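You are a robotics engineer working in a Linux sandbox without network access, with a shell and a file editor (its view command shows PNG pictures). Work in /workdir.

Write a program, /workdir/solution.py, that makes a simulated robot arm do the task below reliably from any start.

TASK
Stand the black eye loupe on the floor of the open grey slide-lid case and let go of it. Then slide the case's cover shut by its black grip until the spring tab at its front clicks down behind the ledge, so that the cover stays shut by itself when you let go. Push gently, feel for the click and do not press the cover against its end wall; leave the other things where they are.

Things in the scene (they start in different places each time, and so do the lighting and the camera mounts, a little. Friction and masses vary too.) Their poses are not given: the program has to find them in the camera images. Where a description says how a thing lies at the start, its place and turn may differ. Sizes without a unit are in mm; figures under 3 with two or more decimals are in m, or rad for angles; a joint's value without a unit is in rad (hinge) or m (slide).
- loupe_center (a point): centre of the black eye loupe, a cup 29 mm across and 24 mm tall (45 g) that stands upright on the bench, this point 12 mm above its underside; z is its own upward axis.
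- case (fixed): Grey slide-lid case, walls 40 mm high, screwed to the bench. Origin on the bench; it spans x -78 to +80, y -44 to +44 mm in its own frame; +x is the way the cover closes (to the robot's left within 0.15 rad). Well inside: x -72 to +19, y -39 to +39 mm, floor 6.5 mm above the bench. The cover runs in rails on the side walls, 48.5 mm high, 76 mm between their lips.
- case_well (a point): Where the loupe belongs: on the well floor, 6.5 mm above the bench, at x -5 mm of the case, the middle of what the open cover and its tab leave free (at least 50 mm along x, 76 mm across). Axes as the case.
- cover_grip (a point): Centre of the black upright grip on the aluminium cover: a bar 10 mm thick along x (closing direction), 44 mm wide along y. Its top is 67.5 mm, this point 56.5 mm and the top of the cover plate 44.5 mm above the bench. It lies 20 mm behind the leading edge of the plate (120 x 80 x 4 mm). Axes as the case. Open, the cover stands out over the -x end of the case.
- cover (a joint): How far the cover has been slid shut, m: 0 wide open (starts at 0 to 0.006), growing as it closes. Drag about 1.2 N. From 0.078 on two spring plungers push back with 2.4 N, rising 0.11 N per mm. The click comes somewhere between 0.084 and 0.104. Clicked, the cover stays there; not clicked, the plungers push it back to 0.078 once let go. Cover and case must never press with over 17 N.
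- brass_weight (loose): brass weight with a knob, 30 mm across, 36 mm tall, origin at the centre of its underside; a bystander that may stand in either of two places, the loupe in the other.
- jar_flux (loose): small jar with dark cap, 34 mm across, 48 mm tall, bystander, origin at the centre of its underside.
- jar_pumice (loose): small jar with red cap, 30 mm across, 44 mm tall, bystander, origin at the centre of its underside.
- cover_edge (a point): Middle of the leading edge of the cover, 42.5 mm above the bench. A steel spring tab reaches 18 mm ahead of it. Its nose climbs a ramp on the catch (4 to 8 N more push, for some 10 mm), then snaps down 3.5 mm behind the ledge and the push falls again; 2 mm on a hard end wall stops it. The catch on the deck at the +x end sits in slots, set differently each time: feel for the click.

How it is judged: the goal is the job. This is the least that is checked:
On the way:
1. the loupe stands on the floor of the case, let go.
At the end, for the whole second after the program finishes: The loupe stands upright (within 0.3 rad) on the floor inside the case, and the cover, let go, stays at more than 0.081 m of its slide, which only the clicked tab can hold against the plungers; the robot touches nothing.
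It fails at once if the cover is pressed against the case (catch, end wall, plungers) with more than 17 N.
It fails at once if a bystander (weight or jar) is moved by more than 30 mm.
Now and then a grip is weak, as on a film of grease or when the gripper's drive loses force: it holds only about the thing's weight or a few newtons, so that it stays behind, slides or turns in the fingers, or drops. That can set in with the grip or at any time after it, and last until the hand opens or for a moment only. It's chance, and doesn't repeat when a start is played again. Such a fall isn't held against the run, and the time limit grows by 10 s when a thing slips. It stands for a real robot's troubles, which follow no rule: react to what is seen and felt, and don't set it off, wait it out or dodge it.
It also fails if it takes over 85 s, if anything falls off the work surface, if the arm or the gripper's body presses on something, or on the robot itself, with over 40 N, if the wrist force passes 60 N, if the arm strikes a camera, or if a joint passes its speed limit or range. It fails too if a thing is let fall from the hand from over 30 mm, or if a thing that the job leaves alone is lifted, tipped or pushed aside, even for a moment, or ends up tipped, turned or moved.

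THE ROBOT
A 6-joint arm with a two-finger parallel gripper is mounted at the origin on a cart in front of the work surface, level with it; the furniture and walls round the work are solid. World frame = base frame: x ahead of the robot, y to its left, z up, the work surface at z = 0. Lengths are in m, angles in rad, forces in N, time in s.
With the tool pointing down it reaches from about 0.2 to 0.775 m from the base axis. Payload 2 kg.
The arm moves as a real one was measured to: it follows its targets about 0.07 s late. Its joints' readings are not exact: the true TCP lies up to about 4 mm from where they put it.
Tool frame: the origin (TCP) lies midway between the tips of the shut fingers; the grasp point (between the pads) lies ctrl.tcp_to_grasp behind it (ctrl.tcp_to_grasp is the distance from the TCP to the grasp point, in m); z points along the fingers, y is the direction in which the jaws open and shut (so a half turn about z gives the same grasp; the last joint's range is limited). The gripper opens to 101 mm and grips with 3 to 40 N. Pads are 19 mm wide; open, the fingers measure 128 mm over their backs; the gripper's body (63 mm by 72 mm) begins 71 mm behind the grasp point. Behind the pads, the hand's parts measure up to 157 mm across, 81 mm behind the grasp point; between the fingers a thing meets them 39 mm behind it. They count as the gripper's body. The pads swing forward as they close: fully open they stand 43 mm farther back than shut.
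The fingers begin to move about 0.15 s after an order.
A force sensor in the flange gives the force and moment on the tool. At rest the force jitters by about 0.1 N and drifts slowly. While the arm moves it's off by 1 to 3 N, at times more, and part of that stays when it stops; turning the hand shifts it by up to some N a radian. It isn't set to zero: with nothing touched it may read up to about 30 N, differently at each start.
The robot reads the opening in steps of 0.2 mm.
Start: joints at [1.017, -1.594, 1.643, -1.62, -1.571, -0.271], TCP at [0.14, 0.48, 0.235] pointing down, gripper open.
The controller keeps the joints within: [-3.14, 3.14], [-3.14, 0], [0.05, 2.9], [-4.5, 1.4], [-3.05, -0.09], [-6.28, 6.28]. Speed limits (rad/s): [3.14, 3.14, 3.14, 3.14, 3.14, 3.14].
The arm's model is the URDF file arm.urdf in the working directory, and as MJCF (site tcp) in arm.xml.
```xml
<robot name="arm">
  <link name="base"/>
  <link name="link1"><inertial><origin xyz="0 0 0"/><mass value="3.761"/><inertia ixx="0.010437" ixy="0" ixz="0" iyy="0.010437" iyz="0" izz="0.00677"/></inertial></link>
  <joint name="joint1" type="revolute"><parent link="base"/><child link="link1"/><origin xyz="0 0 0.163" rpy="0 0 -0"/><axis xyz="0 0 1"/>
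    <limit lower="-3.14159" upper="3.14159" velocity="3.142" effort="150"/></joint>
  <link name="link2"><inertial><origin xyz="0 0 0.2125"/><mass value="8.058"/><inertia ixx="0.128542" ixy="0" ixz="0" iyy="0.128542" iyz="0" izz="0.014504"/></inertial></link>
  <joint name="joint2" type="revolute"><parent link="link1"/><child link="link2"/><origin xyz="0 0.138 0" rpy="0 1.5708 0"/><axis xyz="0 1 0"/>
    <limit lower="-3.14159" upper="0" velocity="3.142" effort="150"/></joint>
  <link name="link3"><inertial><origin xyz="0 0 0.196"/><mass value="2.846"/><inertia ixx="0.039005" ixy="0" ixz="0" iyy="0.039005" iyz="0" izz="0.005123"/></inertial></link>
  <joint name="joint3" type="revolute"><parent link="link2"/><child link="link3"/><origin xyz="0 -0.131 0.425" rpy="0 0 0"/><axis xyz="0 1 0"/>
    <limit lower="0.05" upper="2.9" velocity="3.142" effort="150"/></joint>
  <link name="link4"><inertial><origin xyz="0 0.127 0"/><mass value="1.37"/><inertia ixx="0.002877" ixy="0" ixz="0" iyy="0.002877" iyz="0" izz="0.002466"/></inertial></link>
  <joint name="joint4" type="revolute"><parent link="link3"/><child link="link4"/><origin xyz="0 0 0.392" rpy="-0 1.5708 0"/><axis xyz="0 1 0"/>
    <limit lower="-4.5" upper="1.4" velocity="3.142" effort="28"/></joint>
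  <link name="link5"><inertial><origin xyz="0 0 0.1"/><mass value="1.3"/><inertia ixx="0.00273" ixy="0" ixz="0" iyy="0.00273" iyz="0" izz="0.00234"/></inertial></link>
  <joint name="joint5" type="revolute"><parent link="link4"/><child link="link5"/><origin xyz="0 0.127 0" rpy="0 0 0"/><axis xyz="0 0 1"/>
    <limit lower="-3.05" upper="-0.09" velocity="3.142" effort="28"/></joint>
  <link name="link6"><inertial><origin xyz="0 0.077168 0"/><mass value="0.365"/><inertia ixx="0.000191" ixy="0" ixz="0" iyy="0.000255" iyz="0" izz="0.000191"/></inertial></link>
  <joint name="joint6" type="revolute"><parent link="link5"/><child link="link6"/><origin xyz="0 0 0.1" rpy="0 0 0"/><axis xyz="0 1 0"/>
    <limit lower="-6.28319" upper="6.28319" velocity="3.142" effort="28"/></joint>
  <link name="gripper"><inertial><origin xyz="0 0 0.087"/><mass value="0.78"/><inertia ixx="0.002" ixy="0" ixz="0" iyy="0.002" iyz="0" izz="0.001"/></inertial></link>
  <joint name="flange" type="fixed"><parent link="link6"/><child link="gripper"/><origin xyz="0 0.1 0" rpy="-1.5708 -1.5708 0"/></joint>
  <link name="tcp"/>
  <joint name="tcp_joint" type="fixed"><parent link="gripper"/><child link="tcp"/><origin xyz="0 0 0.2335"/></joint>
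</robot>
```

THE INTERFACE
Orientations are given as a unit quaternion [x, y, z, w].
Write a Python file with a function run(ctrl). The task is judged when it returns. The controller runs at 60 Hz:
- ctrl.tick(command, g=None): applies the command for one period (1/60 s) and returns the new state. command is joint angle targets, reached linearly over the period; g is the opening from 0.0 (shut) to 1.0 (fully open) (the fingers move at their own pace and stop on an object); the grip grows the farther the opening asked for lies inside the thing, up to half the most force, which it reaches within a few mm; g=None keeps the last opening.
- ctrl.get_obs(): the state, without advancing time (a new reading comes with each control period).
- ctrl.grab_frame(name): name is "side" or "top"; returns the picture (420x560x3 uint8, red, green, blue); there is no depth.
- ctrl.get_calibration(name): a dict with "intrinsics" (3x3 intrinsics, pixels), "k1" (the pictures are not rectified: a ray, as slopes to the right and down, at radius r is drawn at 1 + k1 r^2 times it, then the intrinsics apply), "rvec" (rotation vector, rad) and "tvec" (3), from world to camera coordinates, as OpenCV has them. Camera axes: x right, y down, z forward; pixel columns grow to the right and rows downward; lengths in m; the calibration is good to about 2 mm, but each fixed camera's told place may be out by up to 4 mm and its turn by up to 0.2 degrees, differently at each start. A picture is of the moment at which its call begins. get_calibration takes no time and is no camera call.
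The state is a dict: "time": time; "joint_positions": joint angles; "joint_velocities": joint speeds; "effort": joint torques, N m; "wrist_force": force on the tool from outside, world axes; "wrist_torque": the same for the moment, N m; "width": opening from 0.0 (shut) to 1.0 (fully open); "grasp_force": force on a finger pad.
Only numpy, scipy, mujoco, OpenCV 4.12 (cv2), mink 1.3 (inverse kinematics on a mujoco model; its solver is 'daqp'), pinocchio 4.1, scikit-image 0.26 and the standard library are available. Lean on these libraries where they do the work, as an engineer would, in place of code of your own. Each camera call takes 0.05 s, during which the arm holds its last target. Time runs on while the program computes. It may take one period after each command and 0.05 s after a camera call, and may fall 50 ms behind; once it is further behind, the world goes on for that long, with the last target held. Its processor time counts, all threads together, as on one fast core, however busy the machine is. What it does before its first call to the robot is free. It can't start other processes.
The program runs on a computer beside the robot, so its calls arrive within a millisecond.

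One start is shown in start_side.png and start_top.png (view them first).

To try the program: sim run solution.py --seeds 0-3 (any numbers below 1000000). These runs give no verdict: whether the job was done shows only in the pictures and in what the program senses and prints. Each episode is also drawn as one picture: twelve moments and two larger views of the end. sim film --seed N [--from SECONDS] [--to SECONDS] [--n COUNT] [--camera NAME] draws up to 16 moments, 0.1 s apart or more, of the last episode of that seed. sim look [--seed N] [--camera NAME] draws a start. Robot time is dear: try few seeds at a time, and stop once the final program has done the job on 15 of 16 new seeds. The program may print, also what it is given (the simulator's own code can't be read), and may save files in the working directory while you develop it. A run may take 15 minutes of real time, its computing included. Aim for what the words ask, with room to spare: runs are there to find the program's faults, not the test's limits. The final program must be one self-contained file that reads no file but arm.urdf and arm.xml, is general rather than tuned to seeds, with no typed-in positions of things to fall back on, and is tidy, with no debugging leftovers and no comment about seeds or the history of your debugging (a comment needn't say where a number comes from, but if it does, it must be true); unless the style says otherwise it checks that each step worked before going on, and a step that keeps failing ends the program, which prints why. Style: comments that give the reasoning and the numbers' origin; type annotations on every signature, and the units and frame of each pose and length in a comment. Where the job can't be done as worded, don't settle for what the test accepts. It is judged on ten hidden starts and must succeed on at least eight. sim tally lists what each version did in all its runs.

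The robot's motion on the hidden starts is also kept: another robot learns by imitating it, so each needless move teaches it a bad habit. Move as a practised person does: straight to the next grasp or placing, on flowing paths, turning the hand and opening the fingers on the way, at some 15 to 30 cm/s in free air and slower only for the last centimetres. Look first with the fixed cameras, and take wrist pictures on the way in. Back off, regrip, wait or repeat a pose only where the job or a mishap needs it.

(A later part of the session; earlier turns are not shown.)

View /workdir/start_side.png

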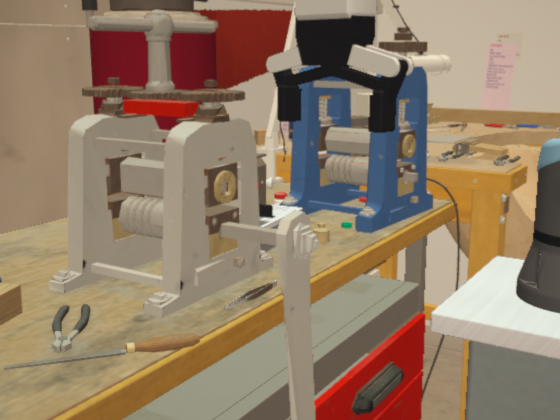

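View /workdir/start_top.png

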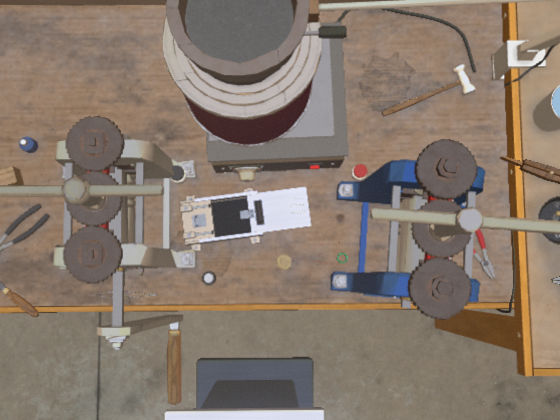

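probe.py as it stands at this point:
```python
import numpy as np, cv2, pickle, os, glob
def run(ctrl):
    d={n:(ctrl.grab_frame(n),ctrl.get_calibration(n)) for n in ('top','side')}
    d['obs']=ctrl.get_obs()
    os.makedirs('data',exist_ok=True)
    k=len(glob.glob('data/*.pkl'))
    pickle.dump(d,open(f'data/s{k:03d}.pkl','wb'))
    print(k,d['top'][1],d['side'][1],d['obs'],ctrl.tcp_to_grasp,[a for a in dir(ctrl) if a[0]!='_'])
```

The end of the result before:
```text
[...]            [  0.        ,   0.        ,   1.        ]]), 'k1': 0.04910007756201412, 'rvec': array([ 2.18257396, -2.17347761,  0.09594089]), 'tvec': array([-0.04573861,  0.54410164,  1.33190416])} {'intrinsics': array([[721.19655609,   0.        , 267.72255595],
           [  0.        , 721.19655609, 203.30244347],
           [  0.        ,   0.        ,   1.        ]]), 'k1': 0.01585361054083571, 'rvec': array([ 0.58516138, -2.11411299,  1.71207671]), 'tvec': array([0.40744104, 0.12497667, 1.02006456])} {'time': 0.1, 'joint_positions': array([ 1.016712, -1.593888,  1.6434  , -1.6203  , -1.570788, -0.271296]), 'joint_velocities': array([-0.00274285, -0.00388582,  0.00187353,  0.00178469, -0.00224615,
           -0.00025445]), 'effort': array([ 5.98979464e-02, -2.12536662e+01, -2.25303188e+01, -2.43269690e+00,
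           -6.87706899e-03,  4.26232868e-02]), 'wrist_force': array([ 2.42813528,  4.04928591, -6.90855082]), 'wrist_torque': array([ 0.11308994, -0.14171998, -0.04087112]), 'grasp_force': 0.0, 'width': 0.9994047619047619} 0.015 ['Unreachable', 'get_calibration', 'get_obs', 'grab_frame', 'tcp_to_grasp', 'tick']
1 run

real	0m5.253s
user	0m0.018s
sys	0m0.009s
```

```bash
cd /workdir; sim run probe.py --seeds 1-23 | grep -c ran; ls pics data | head -60
cat > mont.py <<'E'
import pickle,glob,cv2,numpy as np
D=[pickle.load(open(f,'rb')) for f in sorted(glob.glob('data/*.pkl'))]
for d in D[:6]:
  for n in('top','side'):
    c=d[n][1];R=cv2.Rodrigues(c['rvec'])[0];print(n,-R.T@c['tvec'],c['intrinsics'][0],c['k1'])
for j in range(2):
  T=[cv2.resize(d['top'][0][140:320,150:390],None,fx=2,fy=2,interpolation=cv2.INTER_CUBIC) for d in D[12*j:12*j+12]]
  cv2.imwrite(f'm{j}.png',np.vstack([np.hstack(T[i*4:i*4+4]) for i in range(3)])[...,::-1])
T=[cv2.resize(d['side'][0][150:300,200:400],None,fx=2.4,fy=2.4,interpolation=cv2.INTER_CUBIC) for d in D[:12]]
cv2.imwrite(f'ms.png',np.vstack([np.hstack(T[i*4:i*4+4]) for i in range(3)])[...,::-1])
cv2.imwrite('z.png',cv2.resize(D[0]['top'][0][140:320,150:390],None,fx=6,fy=6,interpolation=cv2.INTER_CUBIC)[...,::-1])
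E
python mont.py
```

View /workdir/m0.png

View /workdir/m1.png

View /workdir/ms.png

View /workdir/z.png

```text
23
data:
s000.pkl
s001.pkl
s002.pkl
s003.pkl
s004.pkl
s005.pkl
s006.pkl
s007.pkl
s008.pkl
s009.pkl
s010.pkl
s011.pkl
s012.pkl
s013.pkl
s014.pkl
s015.pkl
s016.pkl
s017.pkl
s018.pkl
s019.pkl
s020.pkl
s021.pkl
s022.pkl
s023.pkl

pics:
top [ 0.42733971 -0.04146213  1.37396105] [678.67941157   0.         273.9381073 ] 0.04910007756201412
side [-0.16956488  1.03935439  0.33637669] [721.19655609   0.         267.72255595] 0.01585361054083571
top [ 0.42958949 -0.05290769  1.37106529] [678.67941157   0.         273.9381073 ] 0.04910007756201412
side [-0.15203837  1.04455389  0.3593389 ] [721.19655609   0.         267.72255595] 0.01585361054083571
top [ 0.41410813 -0.0594758   1.39769976] [678.67941157   0.         273.9381073 ] 0.04910007756201412
side [-0.1475126   1.03826915  0.35407224] [721.19655609   0.         267.72255595] 0.01585361054083571
top [ 0.43106369 -0.05341943  1.36846593] [678.67941157   0.         273.9381073 ] 0.04910007756201412
side [-0.16198066  1.04652388  0.36040472] [721.19655609   0.         267.72255595] 0.01585361054083571
top [ 0.42959116 -0.06002643  1.39303858] [678.67941157   0.         273.9381073 ] 0.04910007756201412
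side [-0.16990623  1.03491937  0.35041946] [721.19655609   0.         267.72255595] 0.01585361054083571
top [ 0.40382357 -0.05349142  1.39927761] [678.67941157   0.         273.9381073 ] 0.04910007756201412
side [-0.13897733  1.03538353  0.34310434] [721.19655609   0.         267.72255595] 0.01585361054083571
```

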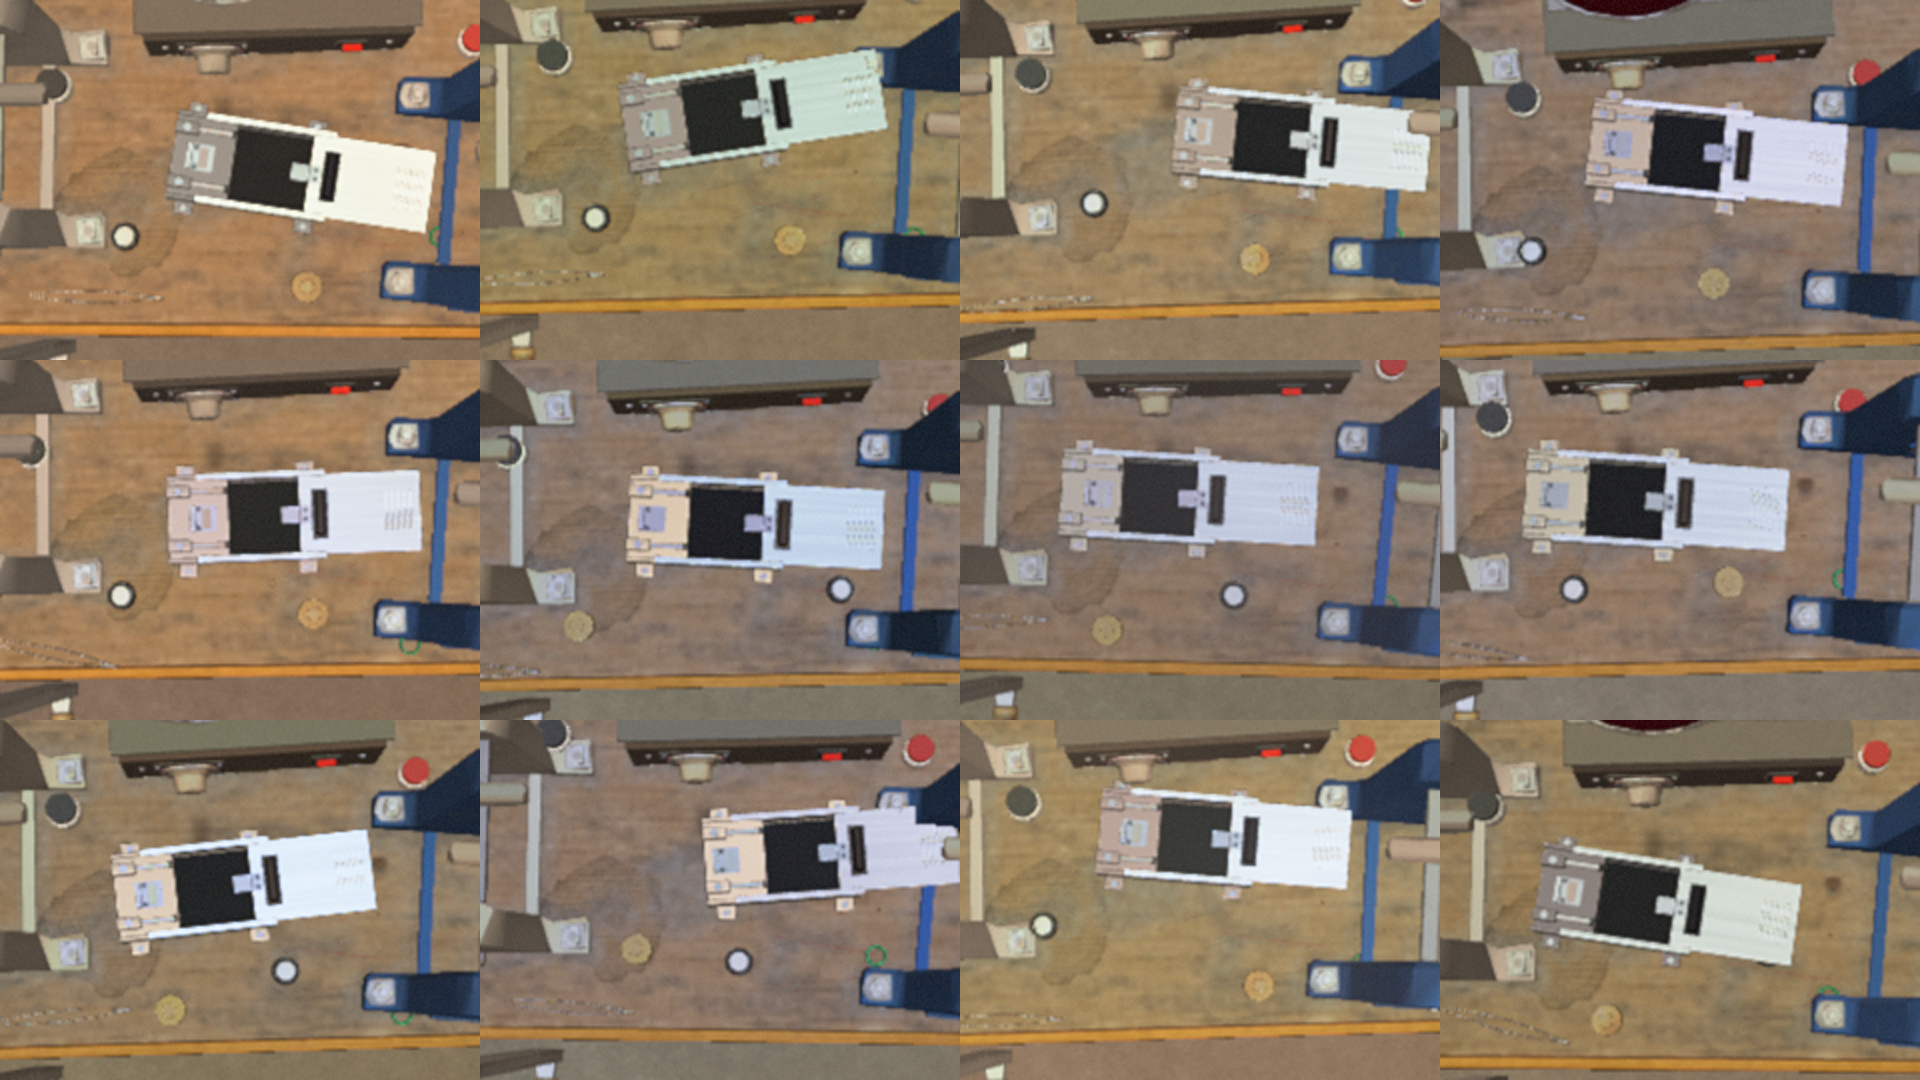

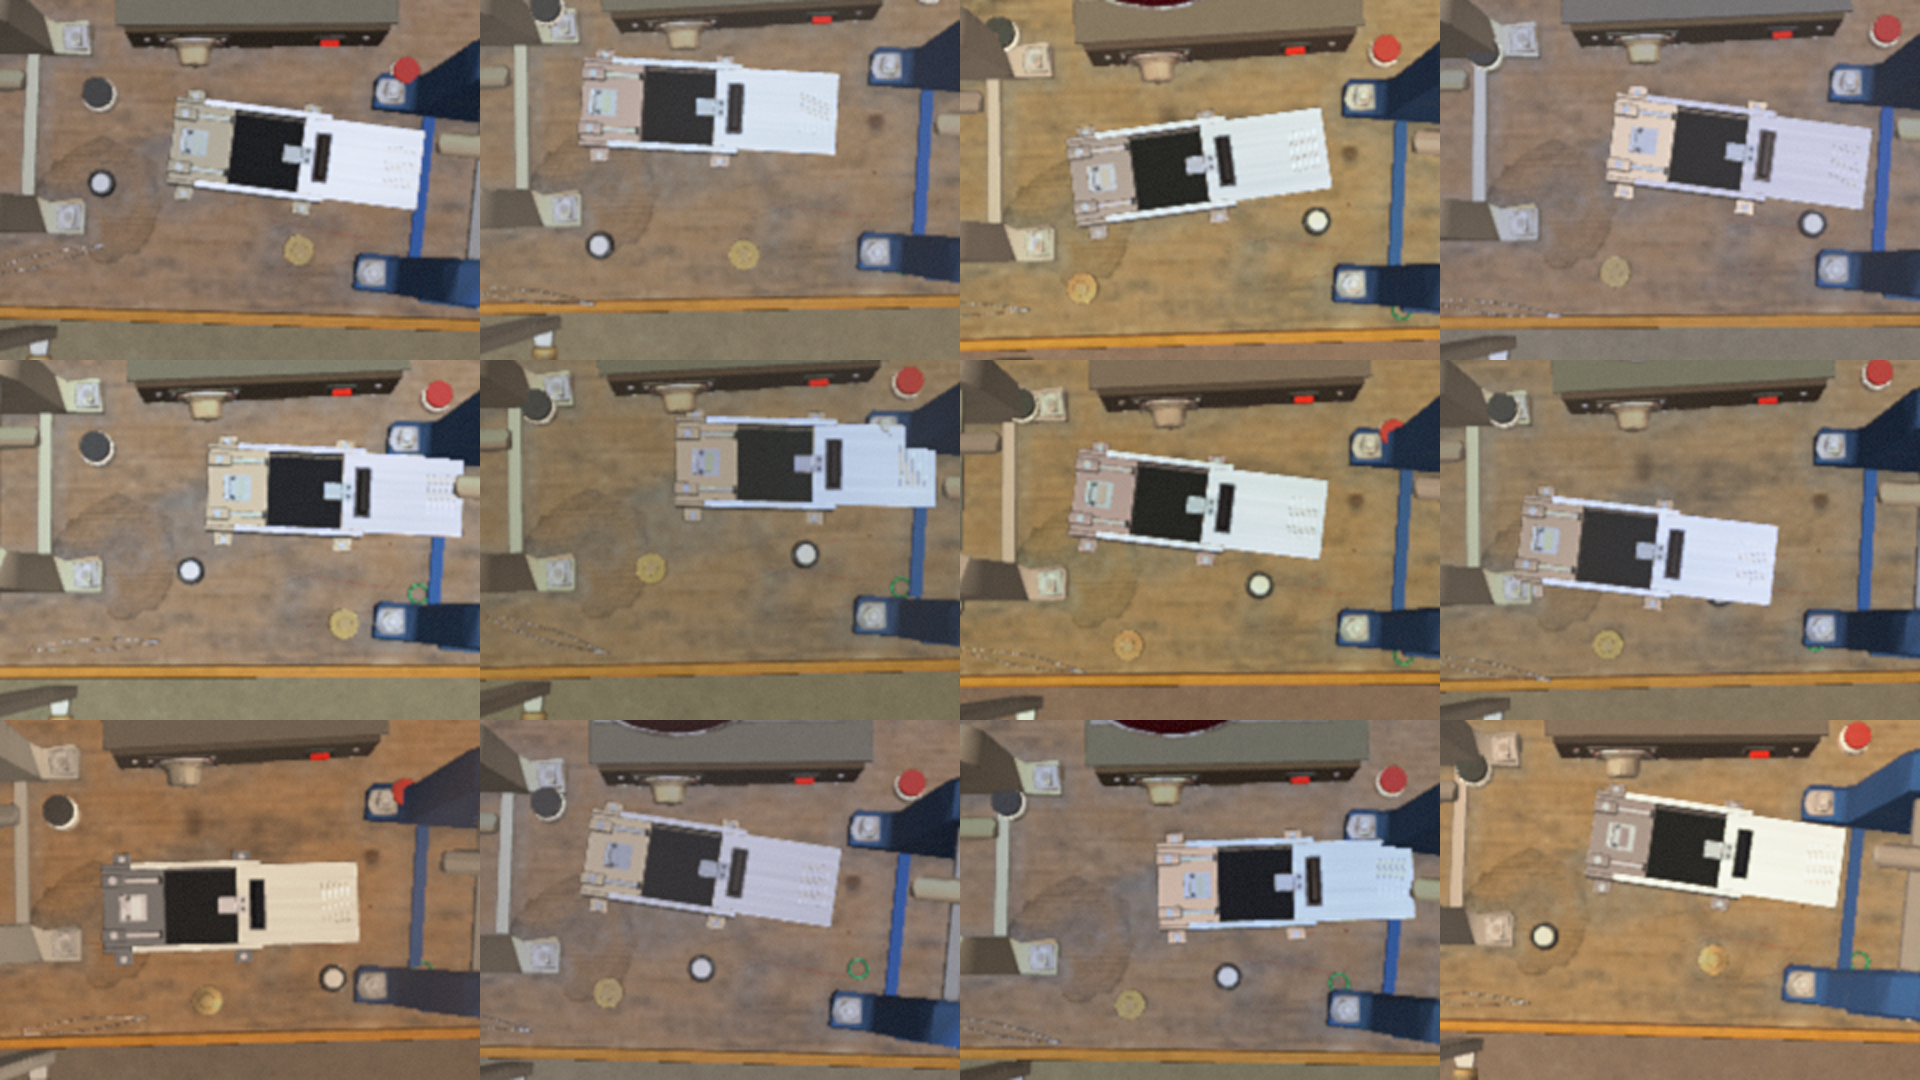

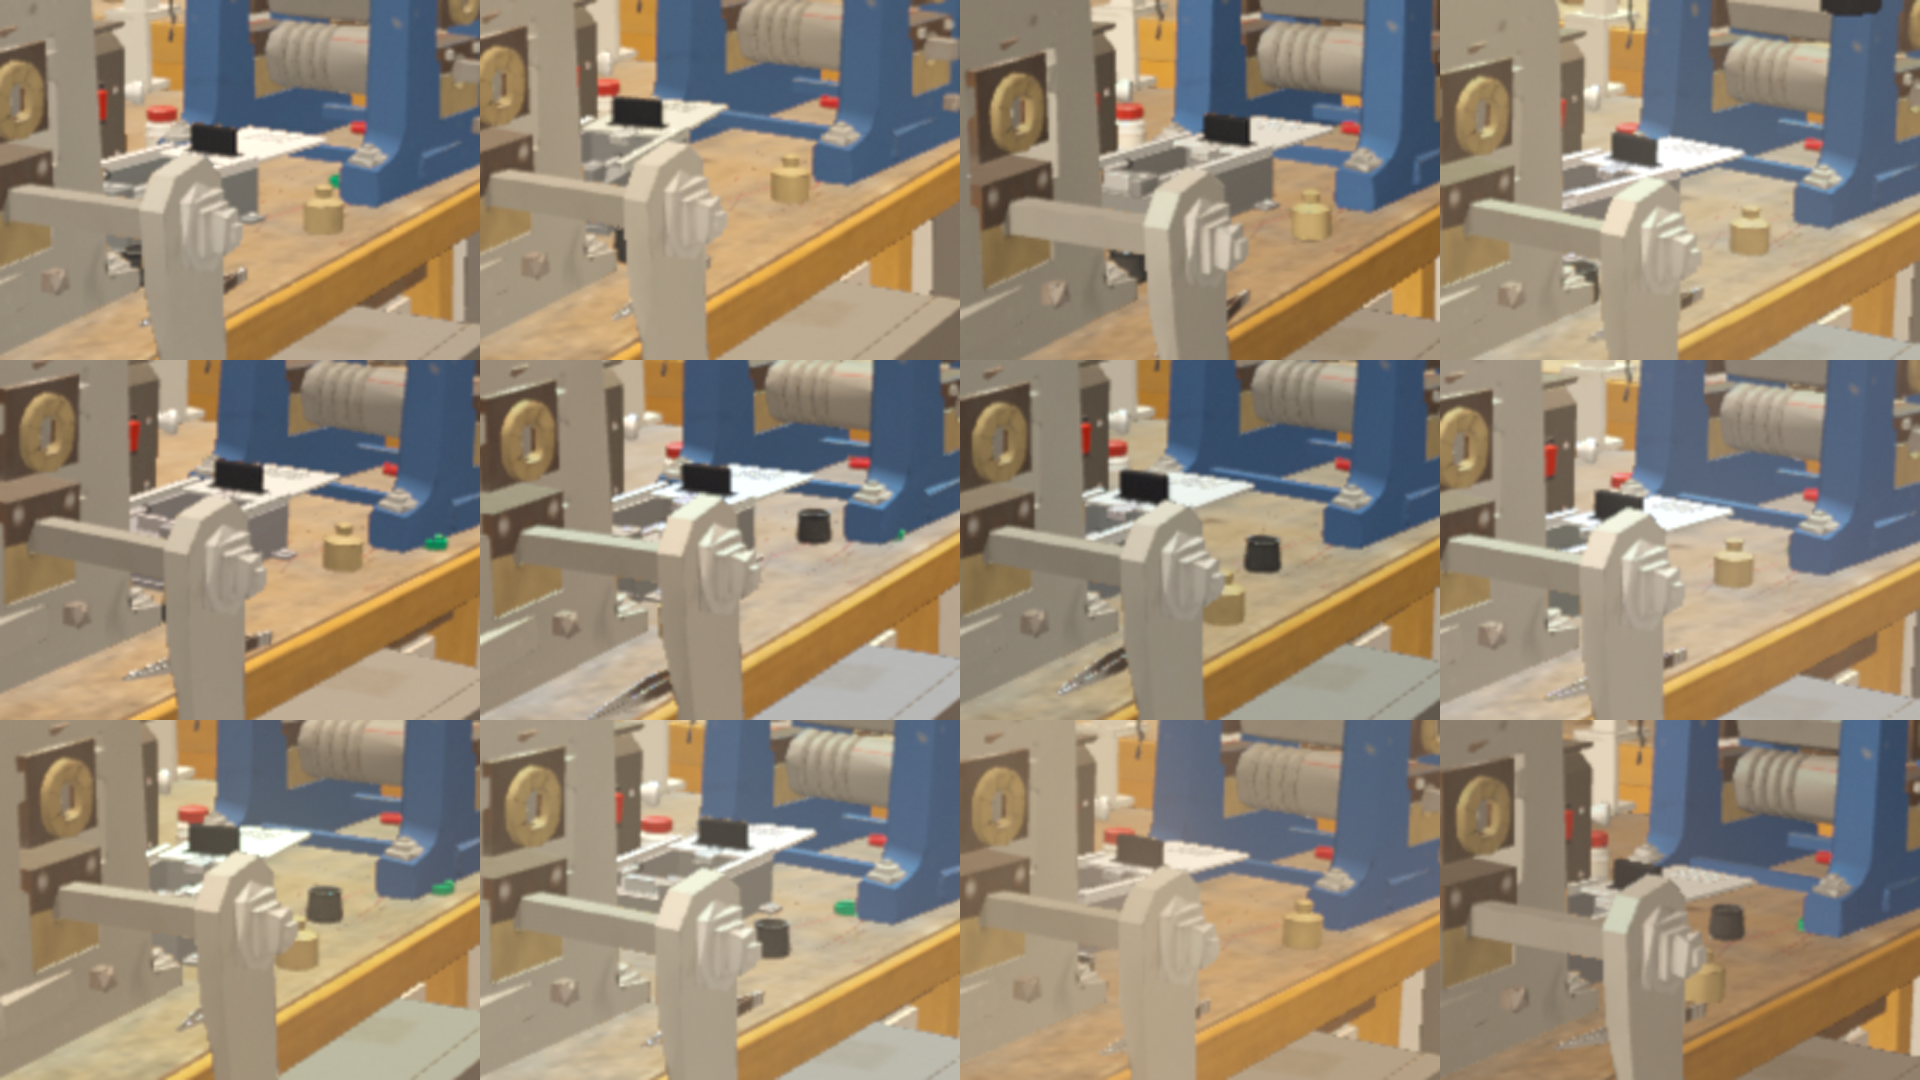

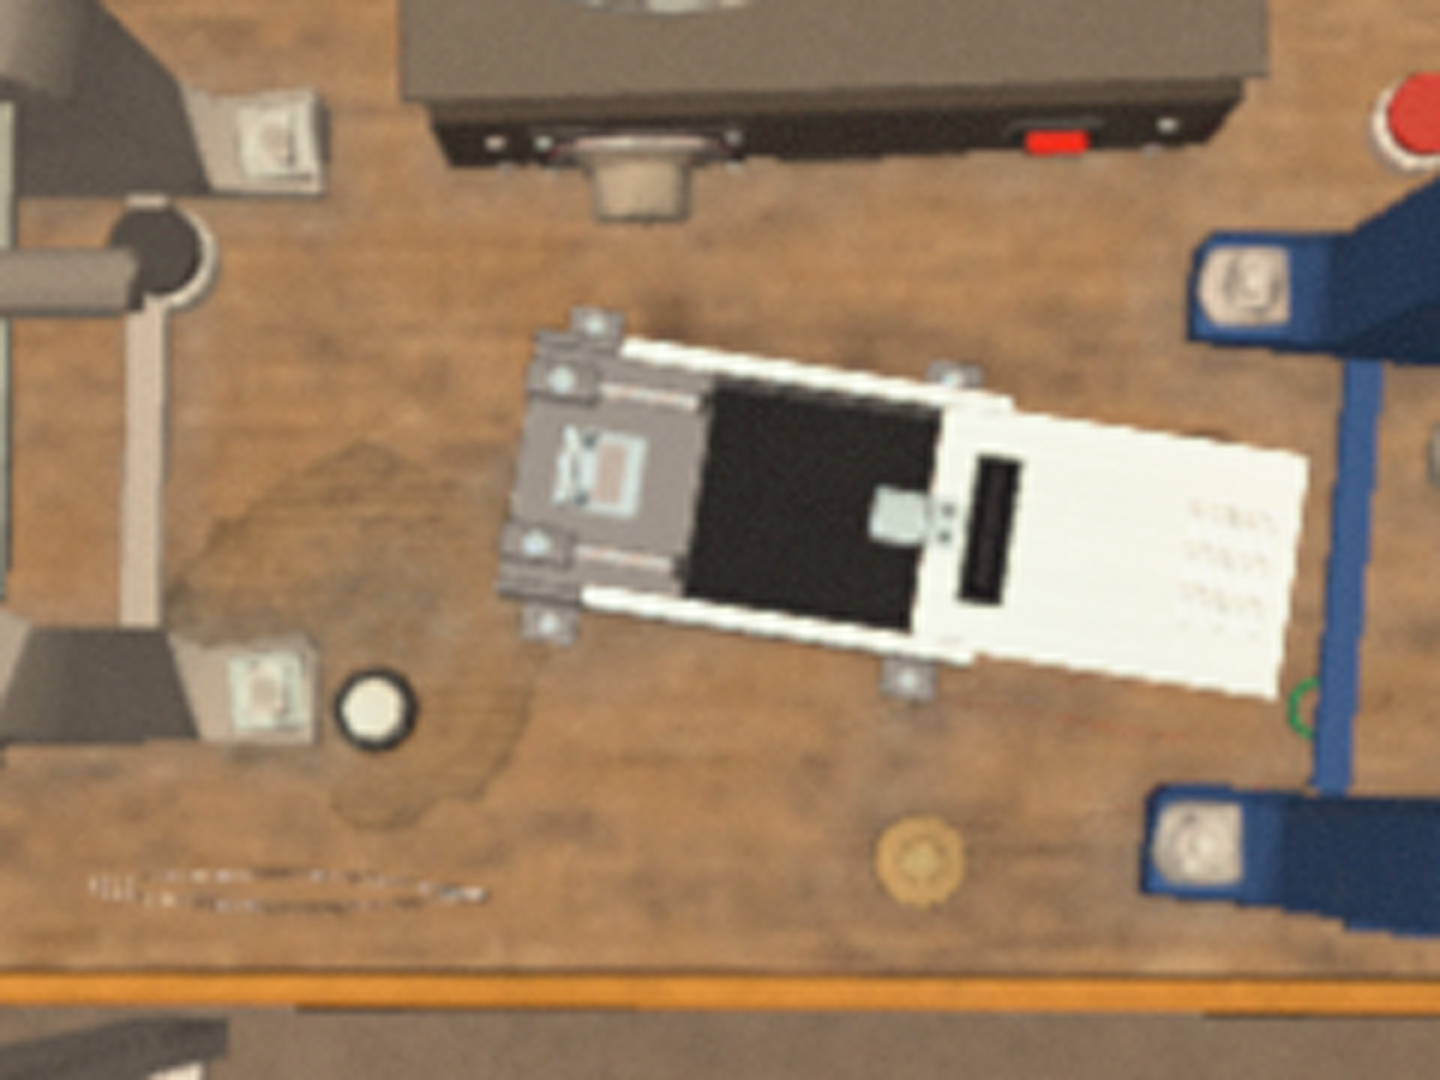

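```bash
cd /workdir; cat > util.py <<'E'
import pickle,glob,cv2,numpy as np
D=[pickle.load(open(f,'rb')) for f in sorted(glob.glob('data/*.pkl'))]
def proj(c,P):
    P=np.asarray(P,float);R=cv2.Rodrigues(c['rvec'])[0];p=P@R.T+c['tvec'];s=p[...,:2]/p[...,2:]
    s=s*(1+c['k1']*(s**2).sum(-1,keepdims=True));K=c['intrinsics'];return s*K[0,0]+K[:2,2]
def ray(c,uv):
    K=c['intrinsics'];s=cv2.undistortPoints(np.array([[uv]],float),K,np.array([c['k1'],0,0,0]))[0,0]
    R=cv2.Rodrigues(c['rvec'])[0];d=R.T@np.r_[s,1];return -R.T@c['tvec'],d/np.linalg.norm(d)
def tri(rs):
    A=sum(np.eye(3)-np.outer(d,d) for o,d in rs);b=sum((np.eye(3)-np.outer(d,d))@o for o,d in rs);p=np.linalg.solve(A,b)
    return p,[np.linalg.norm(np.cross(p-o,d)) for o,d in rs]
def ortho(d,z,x=(0.7,0.2),y=(0.4,-0.4),r=0.001):
    X,Y=np.meshgrid(np.arange(x[0],x[1],-r),np.arange(y[0],y[1],-r),indexing='ij')
    uv=proj(d['top'][1],np.stack([X,Y,X*0+z],-1)).astype('f4')
    return cv2.remap(d['top'][0],uv[...,0],uv[...,1],cv2.INTER_CUBIC)
E
python - <<'E'
from util import *
m=np.median([ortho(d,0.0,r=0.0005) for d in D],0).astype('u1').copy()
for x in np.arange(0.25,0.7,0.05): cv2.line(m,(0,int((0.7-x)*2000)),(20,int((0.7-x)*2000)),(255,255,0));cv2.putText(m,'%.2f'%x,(22,int((0.7-x)*2000)),0,.5,(255,255,0))
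for y in np.arange(-0.35,0.4,0.05): cv2.line(m,(int((0.4-y)*2000),0),(int((0.4-y)*2000),20),(255,255,0));cv2.putText(m,'%.2f'%y,(int((0.4-y)*2000),35),0,.5,(255,255,0))
cv2.imwrite('o.png',m[...,::-1])
cv2.imwrite('a.png',cv2.resize(D[0]['top'][0],None,fx=3,fy=3,interpolation=cv2.INTER_CUBIC)[...,::-1])
cv2.imwrite('b.png',cv2.resize(D[0]['side'][0],None,fx=3,fy=3,interpolation=cv2.INTER_CUBIC)[...,::-1])
E
sim look --seed 11; sim look --seed 11 --camera x
```

View /workdir/o.png

View /workdir/a.png

View /workdir/b.png

```text
picture: /workdir/pics/look_1.png
refused: cameras: side, top
```

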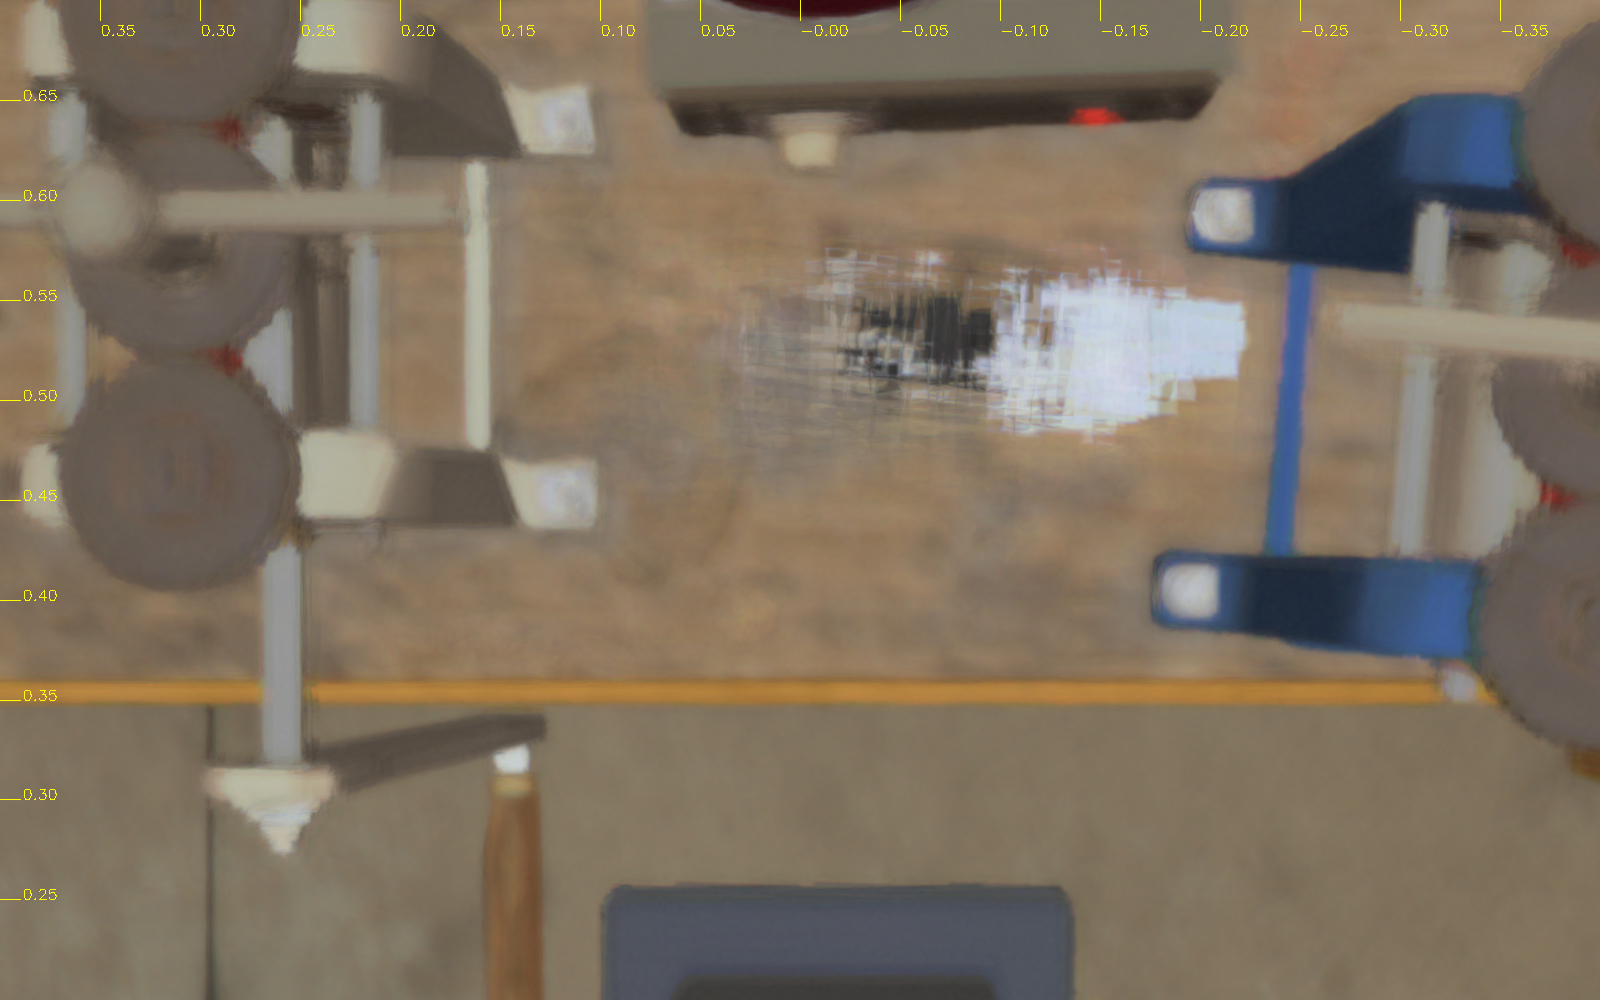

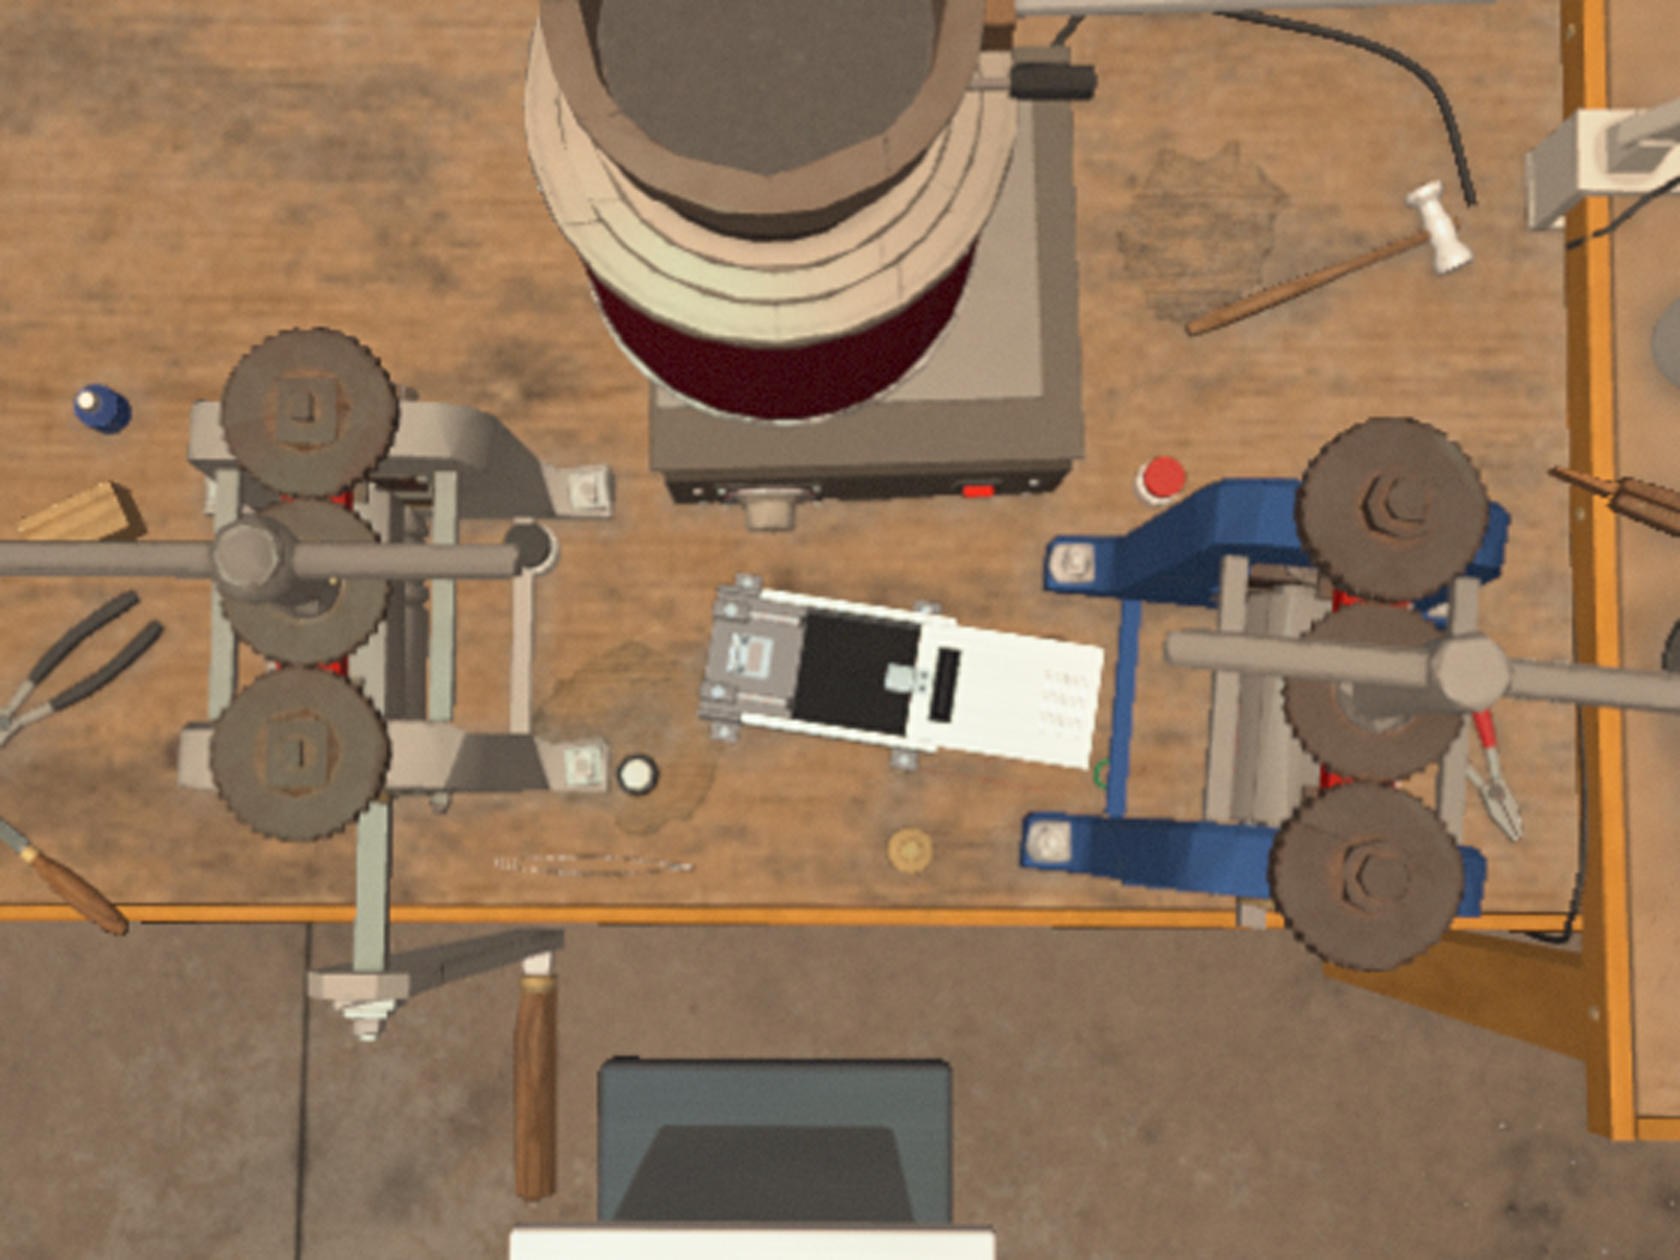

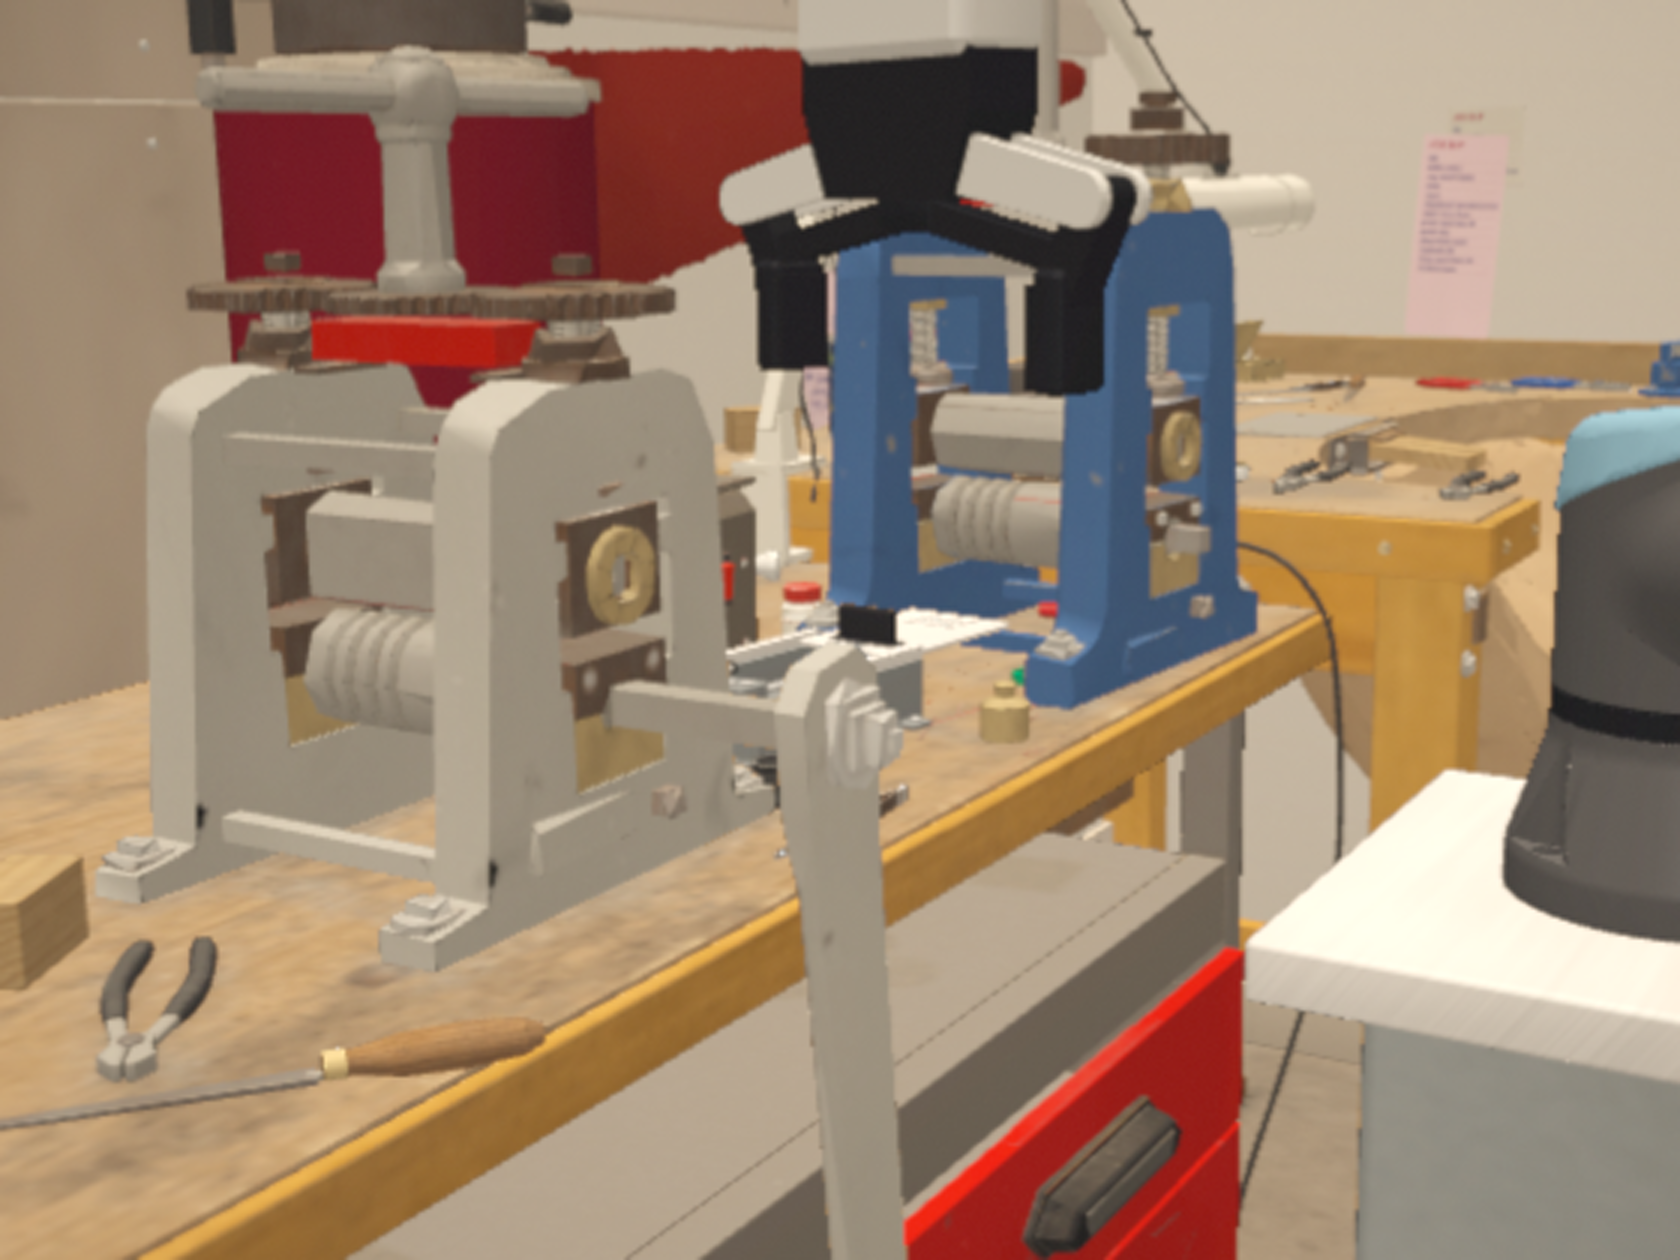

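```bash
cd /workdir; python - <<'E'
from util import *
d=D[0]
def T(n,a,b):
    p,e=tri([ray(d['top'][1],(np.array(a)+.5)/3-.5),ray(d['side'][1],(np.array(b)+.5)/3-.5)]);print(n,p.round(3),np.round(e,4))
T('greyT',(250,555),(420,55))
T('greygear near',(298,752),(572,258))
T('greygear far',(305,408),(282,256))
T('crank top',(365,985),(835,645))
T('crank tip',(366,1038),(898,742))
T('blue gear near',(1380,877),(1157,95))
T('blue bolt',(1050,840),(1060,632))
T('weight',(910,850),(1004,684))
T('grip',(945,685),(867,608))
T('grey bar end',(520,560),(598,90))
for nm,uv in [('blue bar end',(1168,648))]:
  o,r=ray(d['top'][1],np.array(uv)/3)
  for z in (.35,.4,.45):print(nm,o+r*(z-o[2])/r[2])
E
sim run probe.py --seeds 24-59 | grep -c ran
python - <<'E'
from util import *
T=[ortho(d,0.024,(0.64,0.34),(0.2,-0.28),0.0015) for d in D[24:]]
cv2.imwrite('m0.png',np.vstack([np.hstack(T[i*6:i*6+6]) for i in range(6)])[...,::-1])
E
```

View /workdir/m0.png

```text
greyT [0.547 0.232 0.39 ] [0.0036 0.0036]
greygear near [0.456 0.233 0.294] [0.0006 0.0006]
greygear far [0.64  0.234 0.294] [0.0007 0.0007]
crank top [0.32  0.231 0.125] [0.0019 0.0019]
crank tip [0.284 0.238 0.086] [0.0019 0.0019]
blue gear near [ 0.396 -0.314  0.375] [0.0002 0.0002]
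blue bolt [ 0.407 -0.193  0.039] [0.0017 0.0017]
weight [ 0.401 -0.102  0.026] [0.0009 0.0009]
grip [ 0.508 -0.123  0.058] [0.0006 0.0006]
grey bar end [0.544 0.102 0.376] [0.0068 0.0068]
blue bar end [ 0.50897729 -0.21746022  0.35      ]
blue bar end [ 0.50499093 -0.20886624  0.4       ]
blue bar end [ 0.50100457 -0.20027226  0.45      ]
36
```

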